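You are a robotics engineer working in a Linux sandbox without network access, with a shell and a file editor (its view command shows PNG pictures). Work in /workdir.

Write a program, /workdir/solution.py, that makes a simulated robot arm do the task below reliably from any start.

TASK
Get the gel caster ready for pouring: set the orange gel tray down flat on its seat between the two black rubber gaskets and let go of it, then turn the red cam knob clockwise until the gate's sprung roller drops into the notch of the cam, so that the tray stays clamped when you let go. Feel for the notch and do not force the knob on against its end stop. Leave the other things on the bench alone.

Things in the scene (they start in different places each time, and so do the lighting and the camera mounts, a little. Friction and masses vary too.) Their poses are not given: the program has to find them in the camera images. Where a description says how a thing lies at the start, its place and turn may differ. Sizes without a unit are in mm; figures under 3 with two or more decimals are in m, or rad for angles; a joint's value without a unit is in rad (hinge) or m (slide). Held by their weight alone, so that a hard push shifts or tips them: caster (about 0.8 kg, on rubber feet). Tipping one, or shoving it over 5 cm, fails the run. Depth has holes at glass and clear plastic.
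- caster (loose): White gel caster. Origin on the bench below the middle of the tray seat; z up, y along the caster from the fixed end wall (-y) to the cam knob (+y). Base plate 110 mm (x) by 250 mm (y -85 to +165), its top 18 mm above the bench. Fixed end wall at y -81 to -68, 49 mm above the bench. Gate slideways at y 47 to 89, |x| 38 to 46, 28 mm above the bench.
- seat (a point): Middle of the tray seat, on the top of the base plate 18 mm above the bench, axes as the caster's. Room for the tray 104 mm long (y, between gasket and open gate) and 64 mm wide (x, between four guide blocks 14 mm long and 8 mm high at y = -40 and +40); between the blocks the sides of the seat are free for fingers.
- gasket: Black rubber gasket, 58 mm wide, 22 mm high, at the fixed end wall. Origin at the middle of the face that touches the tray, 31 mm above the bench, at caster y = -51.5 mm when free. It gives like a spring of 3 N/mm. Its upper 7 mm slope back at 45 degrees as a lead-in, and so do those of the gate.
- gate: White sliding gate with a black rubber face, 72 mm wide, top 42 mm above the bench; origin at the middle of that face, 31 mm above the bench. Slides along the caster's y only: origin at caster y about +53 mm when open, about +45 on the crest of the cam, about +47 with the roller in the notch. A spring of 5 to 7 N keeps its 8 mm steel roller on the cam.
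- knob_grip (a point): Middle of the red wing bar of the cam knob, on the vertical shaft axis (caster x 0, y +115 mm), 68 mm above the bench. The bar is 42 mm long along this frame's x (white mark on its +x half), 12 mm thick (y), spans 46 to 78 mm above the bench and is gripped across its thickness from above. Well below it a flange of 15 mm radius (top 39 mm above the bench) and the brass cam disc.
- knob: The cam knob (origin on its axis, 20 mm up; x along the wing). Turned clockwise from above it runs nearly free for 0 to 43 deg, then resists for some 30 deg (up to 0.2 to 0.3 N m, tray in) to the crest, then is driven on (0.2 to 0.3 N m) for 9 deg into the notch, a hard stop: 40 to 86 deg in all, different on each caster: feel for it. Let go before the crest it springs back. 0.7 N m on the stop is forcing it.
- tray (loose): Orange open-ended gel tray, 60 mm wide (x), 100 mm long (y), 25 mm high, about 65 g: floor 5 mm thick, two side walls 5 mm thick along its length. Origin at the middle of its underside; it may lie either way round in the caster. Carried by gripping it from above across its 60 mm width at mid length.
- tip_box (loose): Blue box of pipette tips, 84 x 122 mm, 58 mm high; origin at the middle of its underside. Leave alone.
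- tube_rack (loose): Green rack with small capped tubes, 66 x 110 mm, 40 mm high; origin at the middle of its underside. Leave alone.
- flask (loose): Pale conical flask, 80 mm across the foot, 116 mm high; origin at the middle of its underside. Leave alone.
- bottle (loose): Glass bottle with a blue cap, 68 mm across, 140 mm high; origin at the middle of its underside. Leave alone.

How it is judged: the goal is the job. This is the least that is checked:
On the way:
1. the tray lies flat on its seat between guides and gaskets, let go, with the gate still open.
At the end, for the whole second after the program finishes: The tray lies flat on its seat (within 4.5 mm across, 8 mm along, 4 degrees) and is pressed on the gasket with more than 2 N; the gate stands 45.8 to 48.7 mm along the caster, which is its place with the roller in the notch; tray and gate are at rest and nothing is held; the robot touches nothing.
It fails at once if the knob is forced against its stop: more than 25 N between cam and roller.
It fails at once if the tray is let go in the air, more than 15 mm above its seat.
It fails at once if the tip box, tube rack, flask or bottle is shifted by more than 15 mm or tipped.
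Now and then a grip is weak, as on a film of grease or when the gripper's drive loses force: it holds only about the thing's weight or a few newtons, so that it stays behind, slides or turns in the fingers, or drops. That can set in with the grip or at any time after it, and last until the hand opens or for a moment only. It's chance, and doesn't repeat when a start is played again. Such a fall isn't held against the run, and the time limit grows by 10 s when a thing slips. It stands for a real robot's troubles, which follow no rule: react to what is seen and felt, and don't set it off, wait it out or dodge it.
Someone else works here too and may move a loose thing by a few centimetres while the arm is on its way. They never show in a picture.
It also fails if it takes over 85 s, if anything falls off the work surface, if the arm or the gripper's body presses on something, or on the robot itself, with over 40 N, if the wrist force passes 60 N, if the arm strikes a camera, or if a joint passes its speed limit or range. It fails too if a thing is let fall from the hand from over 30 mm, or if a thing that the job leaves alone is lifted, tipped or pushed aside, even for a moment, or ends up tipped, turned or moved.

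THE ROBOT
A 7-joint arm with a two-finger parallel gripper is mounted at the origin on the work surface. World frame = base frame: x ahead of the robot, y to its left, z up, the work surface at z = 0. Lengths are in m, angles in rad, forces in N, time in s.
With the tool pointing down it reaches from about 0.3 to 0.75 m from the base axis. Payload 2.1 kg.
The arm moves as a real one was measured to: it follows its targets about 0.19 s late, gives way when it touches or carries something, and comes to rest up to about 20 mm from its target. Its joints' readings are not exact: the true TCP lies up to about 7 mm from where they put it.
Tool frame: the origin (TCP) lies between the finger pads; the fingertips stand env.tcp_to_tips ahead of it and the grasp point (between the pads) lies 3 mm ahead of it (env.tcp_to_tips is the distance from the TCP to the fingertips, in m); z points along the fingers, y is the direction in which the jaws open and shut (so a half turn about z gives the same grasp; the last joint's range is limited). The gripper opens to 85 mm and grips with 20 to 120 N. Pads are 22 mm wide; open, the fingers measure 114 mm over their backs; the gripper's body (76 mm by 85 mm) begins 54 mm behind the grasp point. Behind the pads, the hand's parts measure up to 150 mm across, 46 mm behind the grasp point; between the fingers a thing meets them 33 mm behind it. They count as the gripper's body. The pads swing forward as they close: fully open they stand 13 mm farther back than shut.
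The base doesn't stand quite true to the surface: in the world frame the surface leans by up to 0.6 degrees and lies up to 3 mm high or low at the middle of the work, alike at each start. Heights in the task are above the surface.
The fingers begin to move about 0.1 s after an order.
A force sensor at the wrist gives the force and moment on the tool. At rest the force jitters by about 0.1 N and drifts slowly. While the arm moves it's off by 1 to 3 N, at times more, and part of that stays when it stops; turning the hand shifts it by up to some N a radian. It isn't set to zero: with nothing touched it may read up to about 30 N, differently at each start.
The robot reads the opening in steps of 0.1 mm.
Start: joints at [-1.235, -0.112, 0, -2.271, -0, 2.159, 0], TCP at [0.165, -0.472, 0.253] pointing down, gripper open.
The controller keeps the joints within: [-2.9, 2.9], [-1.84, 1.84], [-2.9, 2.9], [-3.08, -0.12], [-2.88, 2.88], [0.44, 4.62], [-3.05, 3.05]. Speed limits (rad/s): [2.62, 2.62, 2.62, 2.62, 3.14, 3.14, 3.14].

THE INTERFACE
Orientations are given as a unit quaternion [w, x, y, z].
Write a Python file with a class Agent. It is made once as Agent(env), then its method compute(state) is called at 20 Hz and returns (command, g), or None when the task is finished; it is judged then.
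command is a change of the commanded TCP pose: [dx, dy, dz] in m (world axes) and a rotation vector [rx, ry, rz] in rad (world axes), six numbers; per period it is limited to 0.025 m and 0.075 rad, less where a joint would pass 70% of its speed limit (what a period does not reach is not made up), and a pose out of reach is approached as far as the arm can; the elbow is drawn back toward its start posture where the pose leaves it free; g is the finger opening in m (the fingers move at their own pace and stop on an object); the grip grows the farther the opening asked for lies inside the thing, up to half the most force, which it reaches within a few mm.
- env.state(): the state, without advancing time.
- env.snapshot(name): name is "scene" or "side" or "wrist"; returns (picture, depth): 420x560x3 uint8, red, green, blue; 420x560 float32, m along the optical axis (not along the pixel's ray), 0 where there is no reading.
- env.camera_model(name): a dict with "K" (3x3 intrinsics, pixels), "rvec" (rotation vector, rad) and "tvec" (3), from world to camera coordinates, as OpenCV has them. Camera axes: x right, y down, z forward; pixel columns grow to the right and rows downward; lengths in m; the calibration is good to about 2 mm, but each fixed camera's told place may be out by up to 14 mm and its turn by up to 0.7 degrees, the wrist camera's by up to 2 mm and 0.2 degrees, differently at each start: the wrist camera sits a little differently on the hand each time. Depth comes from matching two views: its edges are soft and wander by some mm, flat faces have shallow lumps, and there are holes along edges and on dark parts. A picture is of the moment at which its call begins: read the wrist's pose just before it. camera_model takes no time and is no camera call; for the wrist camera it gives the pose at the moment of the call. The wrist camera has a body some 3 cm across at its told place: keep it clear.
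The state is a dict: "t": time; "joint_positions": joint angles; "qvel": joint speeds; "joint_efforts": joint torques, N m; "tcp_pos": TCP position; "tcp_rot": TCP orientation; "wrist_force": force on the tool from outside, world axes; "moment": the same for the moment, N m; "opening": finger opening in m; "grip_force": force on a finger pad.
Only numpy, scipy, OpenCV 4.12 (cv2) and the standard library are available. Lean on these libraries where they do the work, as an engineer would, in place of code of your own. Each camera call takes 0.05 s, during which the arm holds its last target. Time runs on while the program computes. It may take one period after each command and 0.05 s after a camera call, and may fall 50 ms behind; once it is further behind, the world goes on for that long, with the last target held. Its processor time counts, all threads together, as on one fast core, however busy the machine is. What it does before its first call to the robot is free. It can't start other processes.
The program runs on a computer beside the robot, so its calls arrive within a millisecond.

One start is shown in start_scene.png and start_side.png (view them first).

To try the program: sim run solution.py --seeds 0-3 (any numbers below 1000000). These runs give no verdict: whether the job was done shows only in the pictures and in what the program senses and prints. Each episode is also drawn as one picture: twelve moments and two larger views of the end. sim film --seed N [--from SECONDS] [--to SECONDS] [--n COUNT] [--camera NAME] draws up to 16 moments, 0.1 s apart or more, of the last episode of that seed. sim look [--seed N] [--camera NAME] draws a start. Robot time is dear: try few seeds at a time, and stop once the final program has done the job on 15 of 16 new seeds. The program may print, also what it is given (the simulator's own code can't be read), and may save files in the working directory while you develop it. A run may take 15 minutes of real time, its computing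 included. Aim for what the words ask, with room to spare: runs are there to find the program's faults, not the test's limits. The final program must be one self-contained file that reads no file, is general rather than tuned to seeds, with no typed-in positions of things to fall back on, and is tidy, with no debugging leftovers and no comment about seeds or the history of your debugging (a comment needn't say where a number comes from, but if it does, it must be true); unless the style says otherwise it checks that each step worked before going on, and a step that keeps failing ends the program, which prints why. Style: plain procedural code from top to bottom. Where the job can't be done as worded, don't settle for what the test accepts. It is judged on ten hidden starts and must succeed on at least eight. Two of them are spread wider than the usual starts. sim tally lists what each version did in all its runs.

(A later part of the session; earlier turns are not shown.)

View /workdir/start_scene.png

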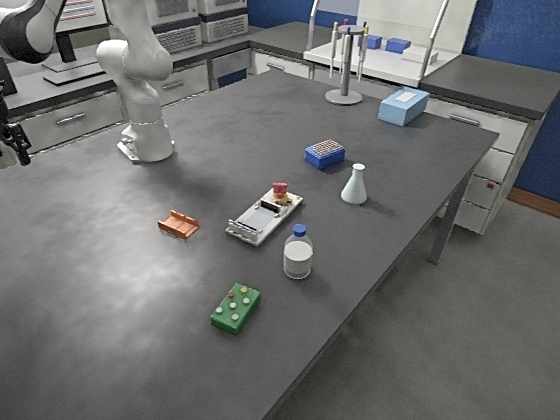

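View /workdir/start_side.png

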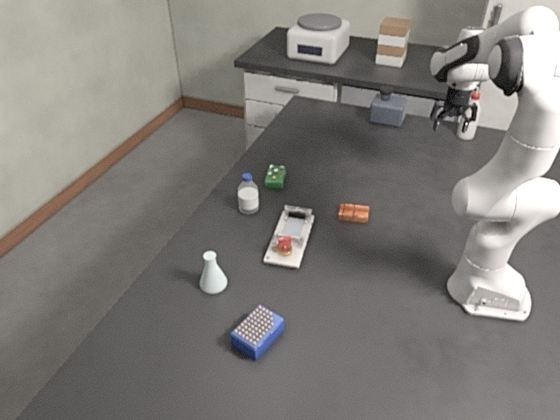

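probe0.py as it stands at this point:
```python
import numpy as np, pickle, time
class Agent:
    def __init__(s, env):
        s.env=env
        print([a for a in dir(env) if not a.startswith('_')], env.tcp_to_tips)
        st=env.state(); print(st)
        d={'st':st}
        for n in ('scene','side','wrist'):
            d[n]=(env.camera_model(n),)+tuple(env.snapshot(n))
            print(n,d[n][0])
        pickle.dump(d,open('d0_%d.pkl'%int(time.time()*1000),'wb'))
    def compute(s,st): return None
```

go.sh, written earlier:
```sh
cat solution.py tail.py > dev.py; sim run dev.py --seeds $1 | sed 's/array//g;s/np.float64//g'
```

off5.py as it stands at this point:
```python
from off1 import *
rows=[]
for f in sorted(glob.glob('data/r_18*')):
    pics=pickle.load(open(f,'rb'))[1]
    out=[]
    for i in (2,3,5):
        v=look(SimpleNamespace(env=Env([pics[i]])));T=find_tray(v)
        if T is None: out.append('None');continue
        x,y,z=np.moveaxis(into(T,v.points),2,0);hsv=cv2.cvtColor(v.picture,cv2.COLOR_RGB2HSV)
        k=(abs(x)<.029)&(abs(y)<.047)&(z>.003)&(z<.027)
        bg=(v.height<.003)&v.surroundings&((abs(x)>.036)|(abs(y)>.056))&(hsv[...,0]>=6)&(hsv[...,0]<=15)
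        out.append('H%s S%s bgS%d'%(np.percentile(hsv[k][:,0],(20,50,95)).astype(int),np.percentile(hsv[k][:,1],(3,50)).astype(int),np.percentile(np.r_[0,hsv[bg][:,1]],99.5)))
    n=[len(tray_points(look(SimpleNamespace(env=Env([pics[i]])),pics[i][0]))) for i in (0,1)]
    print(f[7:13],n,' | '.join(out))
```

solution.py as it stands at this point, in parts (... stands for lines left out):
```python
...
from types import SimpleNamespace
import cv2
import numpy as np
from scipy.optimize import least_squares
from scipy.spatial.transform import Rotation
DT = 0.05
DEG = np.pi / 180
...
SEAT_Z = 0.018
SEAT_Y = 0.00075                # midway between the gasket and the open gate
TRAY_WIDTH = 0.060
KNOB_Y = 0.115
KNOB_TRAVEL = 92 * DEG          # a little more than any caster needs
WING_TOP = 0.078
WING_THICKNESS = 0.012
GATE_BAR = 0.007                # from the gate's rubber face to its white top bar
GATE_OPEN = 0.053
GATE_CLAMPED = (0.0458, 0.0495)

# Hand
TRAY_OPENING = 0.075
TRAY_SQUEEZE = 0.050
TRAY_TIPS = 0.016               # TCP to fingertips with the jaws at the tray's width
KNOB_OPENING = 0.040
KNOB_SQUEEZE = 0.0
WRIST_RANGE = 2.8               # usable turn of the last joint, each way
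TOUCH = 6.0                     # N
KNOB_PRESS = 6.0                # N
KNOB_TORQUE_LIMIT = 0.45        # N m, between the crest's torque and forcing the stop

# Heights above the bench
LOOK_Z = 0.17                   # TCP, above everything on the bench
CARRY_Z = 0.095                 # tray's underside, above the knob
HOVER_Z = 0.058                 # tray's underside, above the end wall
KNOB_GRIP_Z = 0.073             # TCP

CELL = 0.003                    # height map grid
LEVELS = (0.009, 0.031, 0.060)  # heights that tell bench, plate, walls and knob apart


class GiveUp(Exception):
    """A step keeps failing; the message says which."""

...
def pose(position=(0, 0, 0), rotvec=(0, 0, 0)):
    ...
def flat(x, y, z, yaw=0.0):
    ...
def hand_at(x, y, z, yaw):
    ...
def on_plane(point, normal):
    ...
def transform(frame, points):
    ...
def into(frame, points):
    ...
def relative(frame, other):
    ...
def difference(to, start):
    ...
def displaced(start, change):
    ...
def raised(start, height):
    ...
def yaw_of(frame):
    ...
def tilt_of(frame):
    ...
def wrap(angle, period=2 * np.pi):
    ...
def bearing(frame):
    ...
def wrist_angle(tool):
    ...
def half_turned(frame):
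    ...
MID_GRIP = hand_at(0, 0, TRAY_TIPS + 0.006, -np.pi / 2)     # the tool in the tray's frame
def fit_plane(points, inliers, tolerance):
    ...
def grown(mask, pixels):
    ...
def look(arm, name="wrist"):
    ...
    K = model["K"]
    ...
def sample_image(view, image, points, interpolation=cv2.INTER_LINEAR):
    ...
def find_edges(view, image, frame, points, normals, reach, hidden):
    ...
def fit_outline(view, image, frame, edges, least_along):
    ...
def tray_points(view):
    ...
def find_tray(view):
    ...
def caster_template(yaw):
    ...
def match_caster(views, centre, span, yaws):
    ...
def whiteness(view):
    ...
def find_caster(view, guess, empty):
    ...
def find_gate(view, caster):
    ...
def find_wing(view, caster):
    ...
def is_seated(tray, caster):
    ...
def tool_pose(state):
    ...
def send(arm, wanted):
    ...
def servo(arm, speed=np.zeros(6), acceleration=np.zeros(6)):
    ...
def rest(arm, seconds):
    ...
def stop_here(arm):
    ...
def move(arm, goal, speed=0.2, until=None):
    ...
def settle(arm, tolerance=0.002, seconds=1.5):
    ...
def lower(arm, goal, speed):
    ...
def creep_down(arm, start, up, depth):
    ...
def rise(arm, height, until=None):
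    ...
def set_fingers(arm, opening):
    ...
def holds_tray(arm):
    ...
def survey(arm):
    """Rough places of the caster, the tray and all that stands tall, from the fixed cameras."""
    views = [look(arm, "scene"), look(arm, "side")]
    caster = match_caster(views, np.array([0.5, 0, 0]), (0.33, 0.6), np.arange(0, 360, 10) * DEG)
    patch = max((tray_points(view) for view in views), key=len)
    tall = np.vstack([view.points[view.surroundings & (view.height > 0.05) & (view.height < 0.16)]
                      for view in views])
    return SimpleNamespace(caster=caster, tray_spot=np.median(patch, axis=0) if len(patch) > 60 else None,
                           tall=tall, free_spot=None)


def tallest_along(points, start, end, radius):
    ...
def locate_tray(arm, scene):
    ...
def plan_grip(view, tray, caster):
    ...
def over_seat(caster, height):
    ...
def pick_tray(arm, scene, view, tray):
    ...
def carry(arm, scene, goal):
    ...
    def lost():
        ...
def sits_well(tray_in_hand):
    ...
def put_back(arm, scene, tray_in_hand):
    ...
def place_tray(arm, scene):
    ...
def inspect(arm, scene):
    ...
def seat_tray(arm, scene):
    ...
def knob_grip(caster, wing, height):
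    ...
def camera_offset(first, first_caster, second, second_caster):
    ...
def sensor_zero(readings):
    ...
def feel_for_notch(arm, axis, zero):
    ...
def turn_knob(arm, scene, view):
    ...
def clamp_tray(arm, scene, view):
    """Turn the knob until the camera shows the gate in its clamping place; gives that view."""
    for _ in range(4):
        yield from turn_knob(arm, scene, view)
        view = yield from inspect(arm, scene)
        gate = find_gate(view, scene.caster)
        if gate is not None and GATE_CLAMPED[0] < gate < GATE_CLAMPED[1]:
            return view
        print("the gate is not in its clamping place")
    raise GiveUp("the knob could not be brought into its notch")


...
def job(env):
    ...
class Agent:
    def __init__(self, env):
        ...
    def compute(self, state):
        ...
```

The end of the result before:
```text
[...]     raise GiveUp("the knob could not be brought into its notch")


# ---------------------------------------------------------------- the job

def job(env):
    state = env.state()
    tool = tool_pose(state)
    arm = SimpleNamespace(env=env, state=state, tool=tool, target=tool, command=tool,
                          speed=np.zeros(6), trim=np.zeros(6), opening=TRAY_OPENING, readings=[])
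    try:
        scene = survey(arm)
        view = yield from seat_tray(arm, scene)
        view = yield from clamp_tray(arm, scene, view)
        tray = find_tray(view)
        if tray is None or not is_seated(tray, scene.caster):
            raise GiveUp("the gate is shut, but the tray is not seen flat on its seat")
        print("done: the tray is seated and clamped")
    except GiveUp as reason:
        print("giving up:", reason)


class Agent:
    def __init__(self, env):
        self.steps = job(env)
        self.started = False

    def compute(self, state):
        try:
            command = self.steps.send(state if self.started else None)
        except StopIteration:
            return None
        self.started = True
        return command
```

```bash
cd /workdir; cat > e6.py <<'E'
exec(open('ed.py').read())
rep("""        if gate is not None and GATE_CLAMPED[0] < gate < GATE_CLAMPED[1]:
            return view
        print("the gate is not in its clamping place")
""","""        if gate is None:
            raise GiveUp("the gate cannot be made out, and turning again might force the knob")
        print(f"the gate stands at {1000 * gate:.1f} mm")
        if GATE_CLAMPED[0] < gate < GATE_CLAMPED[1]:
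            return view
""")
rep("np.array([0.5, 0, 0]), (0.33, 0.6), np.arange","*WORK_AREA, np.arange")
rep("CELL = 0.003 ","WORK_AREA = (np.array([0.5, 0, 0]), (0.33, 0.6))    # middle and half sizes of the bench in reach\nCELL = 0.003 ")
rep("GATE_CLAMPED = (0.0458, 0.0495)","GATE_CLAMPED = (0.0458, 0.0495)  # as the camera reads it with the roller in the notch")
save()
E
python3 e6.py; python3 -m pyflakes solution.py 2>/dev/null; sim run solution.py --seeds 100-107 | sed 's/(forces smoothed.*limit)//' | grep -v printed
```

```text
seed 100: ran (37.22 s, 0.57 s of it while the program computed)
  peaks : {'wrist_N': 8.34, 'joint_speed': 0.43}
    the gate stands at 47.7 mm
    done: the tray is seated and clamped
seed 101: ran (35.78 s, 0.68 s of it while the program computed)
  peaks : {'wrist_N': 9.43, 'joint_speed': 0.33}
    the gate stands at 47.2 mm
    done: the tray is seated and clamped
seed 102: ran (37.53 s, 0.62 s of it while the program computed)
  peaks : {'wrist_N': 8.48, 'joint_speed': 0.33}; upsets: ['tray was moved 26 mm at 2.2 s']
    the gate stands at 47.2 mm
    done: the tray is seated and clamped
seed 103: ran (41.11 s, 0.61 s of it while the program computed)
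  peaks : {'wrist_N': 8.84, 'joint_speed': 0.35}; upsets: ['tray was moved 18 mm at 1.7 s']
    the gate stands at 47.4 mm
    done: the tray is seated and clamped
seed 104: ran (38.26 s, 0.61 s of it while the program computed)
  peaks : {'wrist_N': 7.56, 'joint_speed': 0.33}
    the gate stands at 47.6 mm
    done: the tray is seated and clamped
seed 105: ran (39.89 s, 0.54 s of it while the program computed)
  peaks : {'wrist_N': 9.04, 'joint_speed': 0.33}; upsets: ['tray was moved 29 mm at 2.3 s']
    the gate stands at 47.2 mm
    done: the tray is seated and clamped
seed 106: ran (39.5 s, 0.55 s of it while the program computed)
  peaks : {'wrist_N': 7.7, 'joint_speed': 0.34}
    the gate stands at 47.4 mm
    done: the tray is seated and clamped
seed 107: ran (36.22 s, 0.57 s of it while the program computed)
  peaks : {'wrist_N': 8.58, 'joint_speed': 0.47}
    the gate stands at 47.1 mm
    done: the tray is seated and clamped
seed 100 drawn, picture: /workdir/pics/film_42_100.png
seed 101 drawn, picture: /workdir/pics/film_42_101.png
seed 102 drawn, picture: /workdir/pics/film_42_102.png
seed 103 drawn, picture: /workdir/pics/film_42_103.png
seed 104 drawn, picture: /workdir/pics/film_42_104.png
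seed 105 drawn, picture: /workdir/pics/film_42_105.png
seed 106 drawn, picture: /workdir/pics/film_42_106.png
seed 107 drawn, picture: /workdir/pics/film_42_107.png
8 run
```

```bash
cd /workdir; sim run solution.py --seeds 108-115 | sed 's/(forces smoothed.*limit)//' | grep -v printed
```

View /workdir/pics/film_42_103.png

```text
seed 108: ran (38.45 s, 0.65 s of it while the program computed)
  peaks : {'wrist_N': 7.47, 'joint_speed': 0.34}; upsets: ['tray was moved 27 mm at 2.0 s']
    the gate stands at 47.5 mm
    done: the tray is seated and clamped
seed 109: ran (42.88 s, 0.63 s of it while the program computed)
  peaks : {'wrist_N': 13.24, 'joint_speed': 0.34}
    the tray did not go down flat on the seat
    the gate stands at 47.5 mm
    done: the tray is seated and clamped
seed 110: stopped at 0.10 s: the program stopped with an error, or used up its computing time (0.1 s)
  peaks : {'wrist_N': 0.03, 'joint_speed': 0.0}
    /workdir/solution.py:140: RuntimeWarning: Degrees of freedom <= 0 for slice
      normal = np.linalg.eigh(np.cov(points[inliers].T))[1][:, 0]
    numpy/lib/_function_base_impl.py:2914: RuntimeWarning: divide by zero encountered in divide
      c *= np.true_divide(1, fact)
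    numpy/lib/_function_base_impl.py:2914: RuntimeWarning: invalid value encountered in multiply
      c *= np.true_divide(1, fact)
    Traceback (most recent call last):
      File "/workdir/solution.py", line 834, in compute
        command = self.steps.send(state if self.started else None)
      File "/workdir/solution.py", line 816, in job
        scene = survey(arm)
      File "/workdir/solution.py", line 493, in survey
        views = [look(arm, "scene"), look(arm, "side")]
                                     ~~~~^^^^^^^^^^^^^
      File "/workdir/solution.py", line 167, in look
        bench = fit_plane(sample, abs(sample[:, 2] - level) < 2 * tolerance, tolerance)
      File "/workdir/solution.py", line 140, in fit_plane
        normal = np.linalg.eigh(np.cov(points[inliers].T))[1][:, 0]
                 ~~~~~~~~~~~~~~^^^^^^^^^^^^^^^^^^^^^^^^^^^
    numpy.linalg.LinAlgError: Eigenvalues did not converge
seed 111: ran (57.73 s, 0.78 s of it while the program computed)
  peaks : {'wrist_N': 9.67, 'joint_speed': 0.53}
    the tray did not go down flat on the seat
    the tray has shifted in the fingers
    the tray is not on its seat: gripping it anew
    the gate stands at 47.5 mm
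    done: the tray is seated and clamped
seed 112: ran (38.27 s, 0.62 s of it while the program computed)
  peaks : {'wrist_N': 8.25, 'joint_speed': 0.34}
    the gate stands at 47.3 mm
    done: the tray is seated and clamped
seed 113: ran (36.79 s, 0.64 s of it while the program computed)
  peaks : {'wrist_N': 7.84, 'joint_speed': 0.33}
    the gate stands at 47.0 mm
    done: the tray is seated and clamped
seed 114: ran (37.42 s, 0.62 s of it while the program computed)
  peaks : {'wrist_N': 8.78, 'joint_speed': 0.33}
    the gate stands at 47.7 mm
    done: the tray is seated and clamped
seed 115: ran (34.75 s, 0.5 s of it while the program computed)
  peaks : {'wrist_N': 9.54, 'joint_speed': 0.33}
    the gate stands at 47.9 mm
    done: the tray is seated and clamped
seed 108 drawn, picture: /workdir/pics/film_50_108.png
seed 109 drawn, picture: /workdir/pics/film_50_109.png
seed 111 drawn, picture: /workdir/pics/film_50_111.png
seed 112 drawn, picture: /workdir/pics/film_50_112.png
seed 113 drawn, picture: /workdir/pics/film_50_113.png
seed 114 drawn, picture: /workdir/pics/film_50_114.png
seed 115 drawn, picture: /workdir/pics/film_50_115.png
8 run
```

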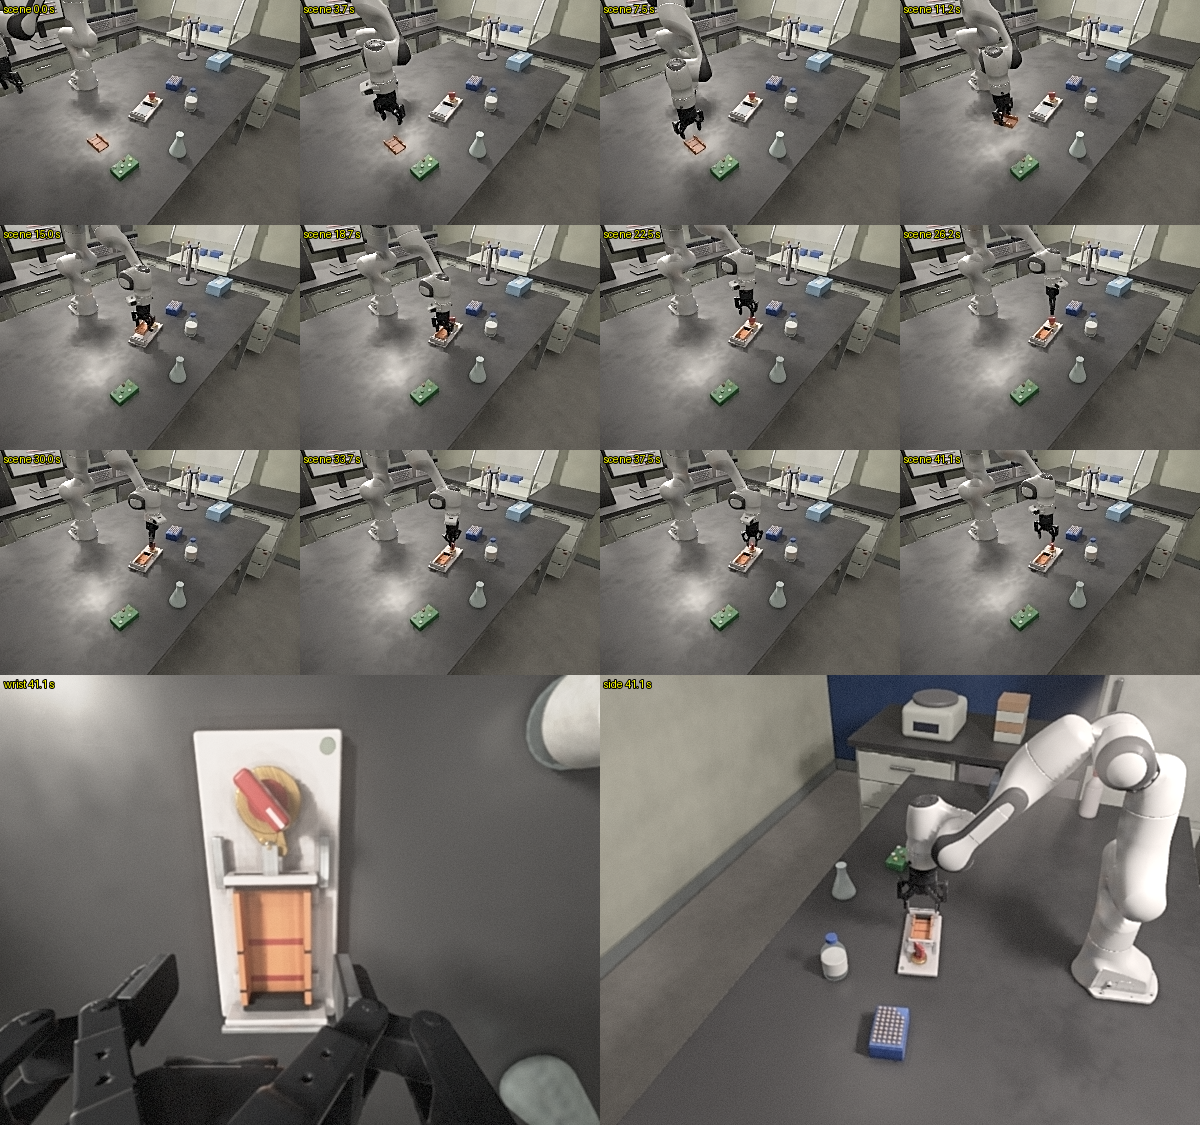

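```bash
cd /workdir; sim run probe0.py --seeds 110 >/dev/null; mv d0_* data/s110.pkl; python3 - <<'E'
exec(open('a0.py').read().split('rows=[]')[0])
d=pickle.load(open('data/s110.pkl','rb'));rows=[]
for n in('scene','side'):
    m,im,dp=d[n];P=cloud(m,dp);r=np.hypot(P[...,0],P[...,1]);k=(dp>0)&(r>.18)&(r<1)&(P[...,0]>0)
    print(n,np.percentile(P[k][:,2],(5,25,50,75,95)),(dp>0).mean())
    h=cv2.applyColorMap(np.clip((P[...,2]+.08)/.2*255,0,255).astype('uint8'),cv2.COLORMAP_JET);h[dp==0]=0
    rows.append(np.hstack([im[...,::-1],h]))
cv2.imwrite('m.png',np.vstack(rows))
for f in sorted(glob.glob('data/r_18*')):
    o=[]
    for n,st,m,im,dp in pickle.load(open(f,'rb'))[1][:2]:
        P=cloud(m,dp);r=np.hypot(P[...,0],P[...,1]);k=(dp>0)&(r>.18)&(r<1)&(P[...,0]>0)&(abs(P[...,2])<.1);o.append(round(np.median(P[k][:,2])*1e3))
    print(o,end=' ')
E
sh go.sh 109,111 | cut -c1-150 | grep -v -e find_wing -e set_fing
```

View /workdir/m.png

View /workdir/pics/film_50_111.png

```text
scene [-0.7619 -0.0237 -0.0199 -0.0167  0.0496] 0.9462202380952381
side [0.0184 0.0221 0.0257 0.0318 0.0789] 0.9663180272108843
[-2, -4] [-10, 5] [-5, -9] [-1, 4] [1, -2] [-13, 5] [-2, -4] [2, -24] [2, -9] [-5, 5] [-16, 3] [1, -1] [-10, 4] [-7, -7] [-10, 0] [-1, 4] [-11, -10] [1, 0] [10, -19] [-8, 0] [-5, -5] [-5, -4] seed 109: ran (37.1 s, 0.65 s of it while the program computed)
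  peaks (forces smoothed over 0.04 s; joint_speed as a share of its limit): {'wrist_N': 13.24, 'joint_speed': 0.34}
  printed:
      2.6 #2 find_tray (([ 393.7, -279.1,    1.5,  -12.2,    0.5]), 'hand', ([ 23.2,  -1.5, 167.6, -58.8,   0.6]))
      4.9 #3 find_tray (([ 394.5, -280.8,    1.3,  -11.7,    0.4]), 'hand', ([ -0.6,   0.5,  97.2, -90.6,   0.4]))
      5.5 #4 find_tray (([ 394.5, -280.7,    1.3,  -11.8,    0.4]), 'hand', ([ -0.5,   0.5, 105.6, -90. ,   0.5]))
      7.0 lower (False, ([-0.6, -0.3,  0.9, -2.5,  0.7, -7.5]))
     11.6 #5 find_tray (([481.1,  63.9,  90.1, -10.4,   0.3]), 'hand', ([ -1.3,  -2.4,  29.4, -89.8,   0.1]))
     11.6 #5 find_caster [485.6  44.    2.   -6.5   0.5]
     13.3 #6 find_tray (([486.4,  46. ,  59. ,  -6.2,   0.3]), 'hand', ([ -1.4,  -2.5,  29.4, -89.8,   0.2]))
     13.3 #6 find_caster [485.7  45.3   1.8  -6.4   0.5]
     16.4 #7 find_tray (([485.2,  45.6,  19.8,  -6.3,   0.5]), 'hand', ([ -1.2,  -2.7,  29.4, -89.9,   0.2]))
     16.4 #7 is_seated (np.True_, ([-0.4,  0.2, 18. ,  0.1,  0. ]))
     18.5 #8 find_caster [486.8  44.    2.5  -6.1   0.5]
     18.5 #8 find_tray (([485.1,  44. ,  20.8,  -6.2,   0.5]), 'hand', ([ 35.9,   0.7, 131.3, -89.8,   0.1]))
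     18.5 #8 is_seated (np.True_, ([-1.5, -0.3, 18.3, -0.2,  0. ]))
     23.1 #9 find_caster [482.5  47.7   3.2  -6.4   0.5]
     23.1 #9 camera_offset [ 0.5 -2.9]
     24.8 lower (False, ([-0.4, -0.2,  1. ,  0.2,  0.3,  2.6]))
     32.8 feel_for_notch True
     35.6 #10 find_caster [486.9  43.5   2.5  -6.2   0.5]
     35.6 #10 find_gate 47.5
    the gate stands at 47.5 mm
     35.6 #10 find_tray (([485.5,  42.9,  20.8,  -6.3,   0.5]), 'hand', ([ 37.9,  -5.3, 133.2, -90.6,   0.2]))
     35.6 #10 is_seated (np.True_, ([-1.2, -0.9, 18.3, -0.1,  0.1]))
    done: the tray is seated and clamped
    data/r_193949.pkl
seed 111: ran (84.3 s, 1.0 s of it while the program computed)
  peaks (forces smoothed over 0.04 s; joint_speed as a share of its limit): {'wrist_N': 9.73, 'joint_speed': 0.44}
  printed:
      3.0 #2 find_tray (([ 461.6, -180.2,    1.3,   59.6,    0.4]), 'hand', ([   7.4,    1.3,  167.4, -130.5,    0.5]))
      4.6 #3 find_tray (([ 463.4, -177.6,    1.1,   59.4,    0.4]), 'hand', ([ -0.5,  -3.2,  95.4, -89.8,   0.2]))
      6.1 lower (False, ([-0.5,  0.7,  1.8,  0.6, -0.9, -1.5]))
     10.0 #4 find_tray (([451.1,  61.5, 100.2,  13. ,   0.9]), 'hand', ([ -1. ,  -3.1,  21.1, -93.6,   0.2]))
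     10.0 #4 find_caster [438.9  59.    1.    6.8   0.4]
     11.3 #5 find_tray (([439.1,  60.2,  56.9,   7.1,   0.4]), 'hand', ([ -0.7,  -3.4,  21.1, -94. ,   0.2]))
     11.3 #5 find_caster [439.   59.9   0.7   6.9   0.3]
     14.5 #6 find_tray (([439.7,  61.1,  26.9,   6.8,   0.4]), 'hand', ([ -0.9,  -3.5,  21.1, -94. ,   0.2]))
     14.5 #6 is_seated (np.False_, ([ 0.9,  1.1, 26.1, -0.1,  0. ]))
    the tray did not go down flat on the seat
     16.2 #7 find_tray (([438.9,  60.9,  58.9,   7. ,   0.3]), 'hand', ([ -1. ,  -3.4,  21.1, -94.1,   0.2]))
     16.2 #7 find_caster [439.   60.    0.8   6.9   0.3]
     19.6 #8 find_tray (([439.5,  60.8,  26.8,   6.9,   0.4]), 'hand', ([ -0.8,  -3.5,  21.1, -94. ,   0.2]))
     19.6 #8 is_seated (np.False_, ([ 0.7,  0.5, 26. , -0. ,  0.1]))
    the tray did not go down flat on the seat
     21.3 #9 find_tray (([439.1,  60.4,  59. ,   6.8,   0.3]), 'hand', ([ -1. ,  -3.3,  21.1, -94. ,   0.2]))
     21.3 #9 find_caster [439.   60.1   0.8   6.9   0.3]
     24.8 #10 find_tray (([439.4,  60.7,  26.8,   7. ,   0.4]), 'hand', ([ -0.8,  -3.5,  21.1, -94. ,   0.2]))
     24.8 #10 is_seated (np.False_, ([ 0.6,  0.5, 26. ,  0.1,  0.1]))
    the tray did not go down flat on the seat
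     26.6 #11 find_tray (([439.1,  60.3,  59. ,   7.1,   0.4]), 'hand', ([ -1. ,  -3.3,  21.1, -94.1,   0.2]))
     26.6 #11 find_caster [439.1  60.1   0.8   6.5   0.3]
     29.9 #12 find_tray (([439.4,  60.8,  26.8,   6.6,   0.4]), 'hand', ([ -0.8,  -3.5,  21.1, -94. ,   0.2]))
     29.9 #12 is_seated (np.False_, ([ 0.5,  0.6, 26. ,  0. ,  0.2]))
    the tray did not go down flat on the seat
     31.7 #13 find_tray (([438.7,  60.4,  59. ,   6.5,   0.3]), 'hand', ([ -1. ,  -3.3,  21.1, -94. ,   0.2]))
     31.7 #13 find_caster [439.   60.1   0.8   6.5   0.3]
     35.4 #14 find_tray (([440. ,  60.8,  26.6,   6.7,   0.6]), 'hand', ([ -0.8,  -3.6,  21. , -94.1,   0.3]))
     35.4 #14 is_seated (np.False_, ([ 1.1,  0.4, 25.8,  0.1,  0.3]))
    the tray did not go down flat on the seat
     37.1 #15 find_tray (([438.8,  60.4,  58.6,   6.6,   0.4]), 'hand', ([ -1. ,  -3.3,  21. , -94.1,   0.2]))
     37.1 #15 find_caster [439.   60.1   0.8   6.9   0.3]
     40.8 #16 find_tray (([440.1,  60.9,  26.6,   6.9,   0.6]), 'hand', ([ -0.9,  -3.5,  21. , -94.1,   0.2]))
     40.8 #16 is_seated (np.False_, ([ 1.2,  0.6, 25.9, -0. ,  0.3]))
    the tray did not go down flat on the seat
     46.9 lower (True, ([-1.6,  0. , -1.9, -0.9,  3.3,  5. ]))
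    the tray is not on its seat: gripping it anew
     49.0 #17 find_tray (([ 462. , -180.8,    1.4,   55.5,    0.5]), 'hand', ([ -2.6,   0.6, 168. , -90.7,   0.3]))
     50.0 #18 find_tray (([ 462.9, -180.8,    1.2,   55.4,    0.5]), 'hand', ([  1.4,  -0.7,  98.9, -90.1,   0.3]))
     51.4 lower (False, ([-0.2,  1.2,  1.8,  1.6, -1.2, -2.5]))
     55.0 #19 find_tray (([441.3,  61.7,  99.7,   9.8,   0.5]), 'hand', ([ -0.2,  -3.3,  20.9, -93.5,   0.2]))
     55.0 #19 find_caster [438.8  59.1   0.9   6.8   0.4]
     56.1 #20 find_tray (([438.4,  60.7,  58.2,   7. ,   0.3]), 'hand', ([ -0.3,  -3.4,  20.9, -93.7,   0.2]))
     56.1 #20 find_caster [439.1  59.9   0.7   6.9   0.3]
     58.8 #21 find_tray (([440. ,  60.8,  26.8,   6.9,   0.5]), 'hand', ([ -0.2,  -3.7,  20.9, -93.8,   0.2]))
     58.8 #21 is_seated (np.False_, ([ 1.1,  0.7, 26.1,  0. ,  0.1]))
    the tray did not go down flat on the seat
     60.5 #22 find_tray (([439. ,  60.8,  58.9,   6.8,   0.3]), 'hand', ([ -0.3,  -3.4,  20.9, -93.7,   0.2]))
     60.5 #22 find_caster [439.   60.    0.8   6.9   0.3]
     63.9 #23 find_tray (([439.5,  60.8,  26.8,   6.9,   0.5]), 'hand', ([ -0.2,  -3.5,  20.9, -93.6,   0.3]))
     63.9 #23 is_seated (np.False_, ([ 0.6,  0.6, 26.1, -0. ,  0.2]))
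    the tray did not go down flat on the seat
     65.7 #24 find_tray (([439.1,  60.4,  59. ,   6.8,   0.4]), 'hand', ([ -0.4,  -3.4,  20.9, -93.7,   0.3]))
     65.7 #24 find_caster [439.   60.1   0.8   6.9   0.3]
     69.2 #25 find_tray (([439.5,  60.8,  26.8,   7. ,   0.4]), 'hand', ([ -0.2,  -3.5,  20.9, -93.6,   0.2]))
     69.2 #25 is_seated (np.False_, ([ 0.6,  0.5, 26. ,  0.1,  0.1]))
    the tray did not go down flat on the seat
     71.0 #26 find_tray (([438.9,  60.2,  59. ,   6.9,   0.4]), 'hand', ([ -0.5,  -3.3,  20.9, -93.6,   0.2]))
     71.0 #26 find_caster [439.   60.1   0.8   6.9   0.3]
     74.5 #27 find_tray (([439.7,  60.7,  26.8,   7. ,   0.4]), 'hand', ([ -0.2,  -3.5,  20.9, -93.6,   0.3]))
     74.5 #27 is_seated (np.False_, ([ 0.8,  0.4, 26.1,  0.2,  0.1]))
    the tray did not go down flat on the seat
     76.2 #28 find_tray (([438.8,  60.4,  59. ,   7.1,   0.3]), 'hand', ([ -0.5,  -3.4,  20.9, -93.7,   0.3]))
     76.2 #28 find_caster [439.   60.1   0.8   6.9   0.3]
     79.7 #29 find_tray (([440.1,  60.8,  26.7,   6.8,   0.5]), 'hand', ([ -0.2,  -3.6,  20.9, -93.6,   0.3]))
     79.7 #29 is_seated (np.False_, ([ 1.3,  0.5, 26. , -0.1,  0.2]))
    the tray did not go down flat on the seat
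     81.5 #30 find_tray (([439. ,  60.6,  58.8,   6.8,   0.3]), 'hand', ([ -0.4,  -3.4,  20.9, -93.7,   0.3]))
     81.5 #30 find_caster [439.   60.1   0.8   6.9   0.3]
    data/r_194630.pkl
seed 109 drawn, picture: /workdir/pics/film_53_109.png
seed 111 drawn, picture: /workdir/pics/film_53_111.png
2 run
```

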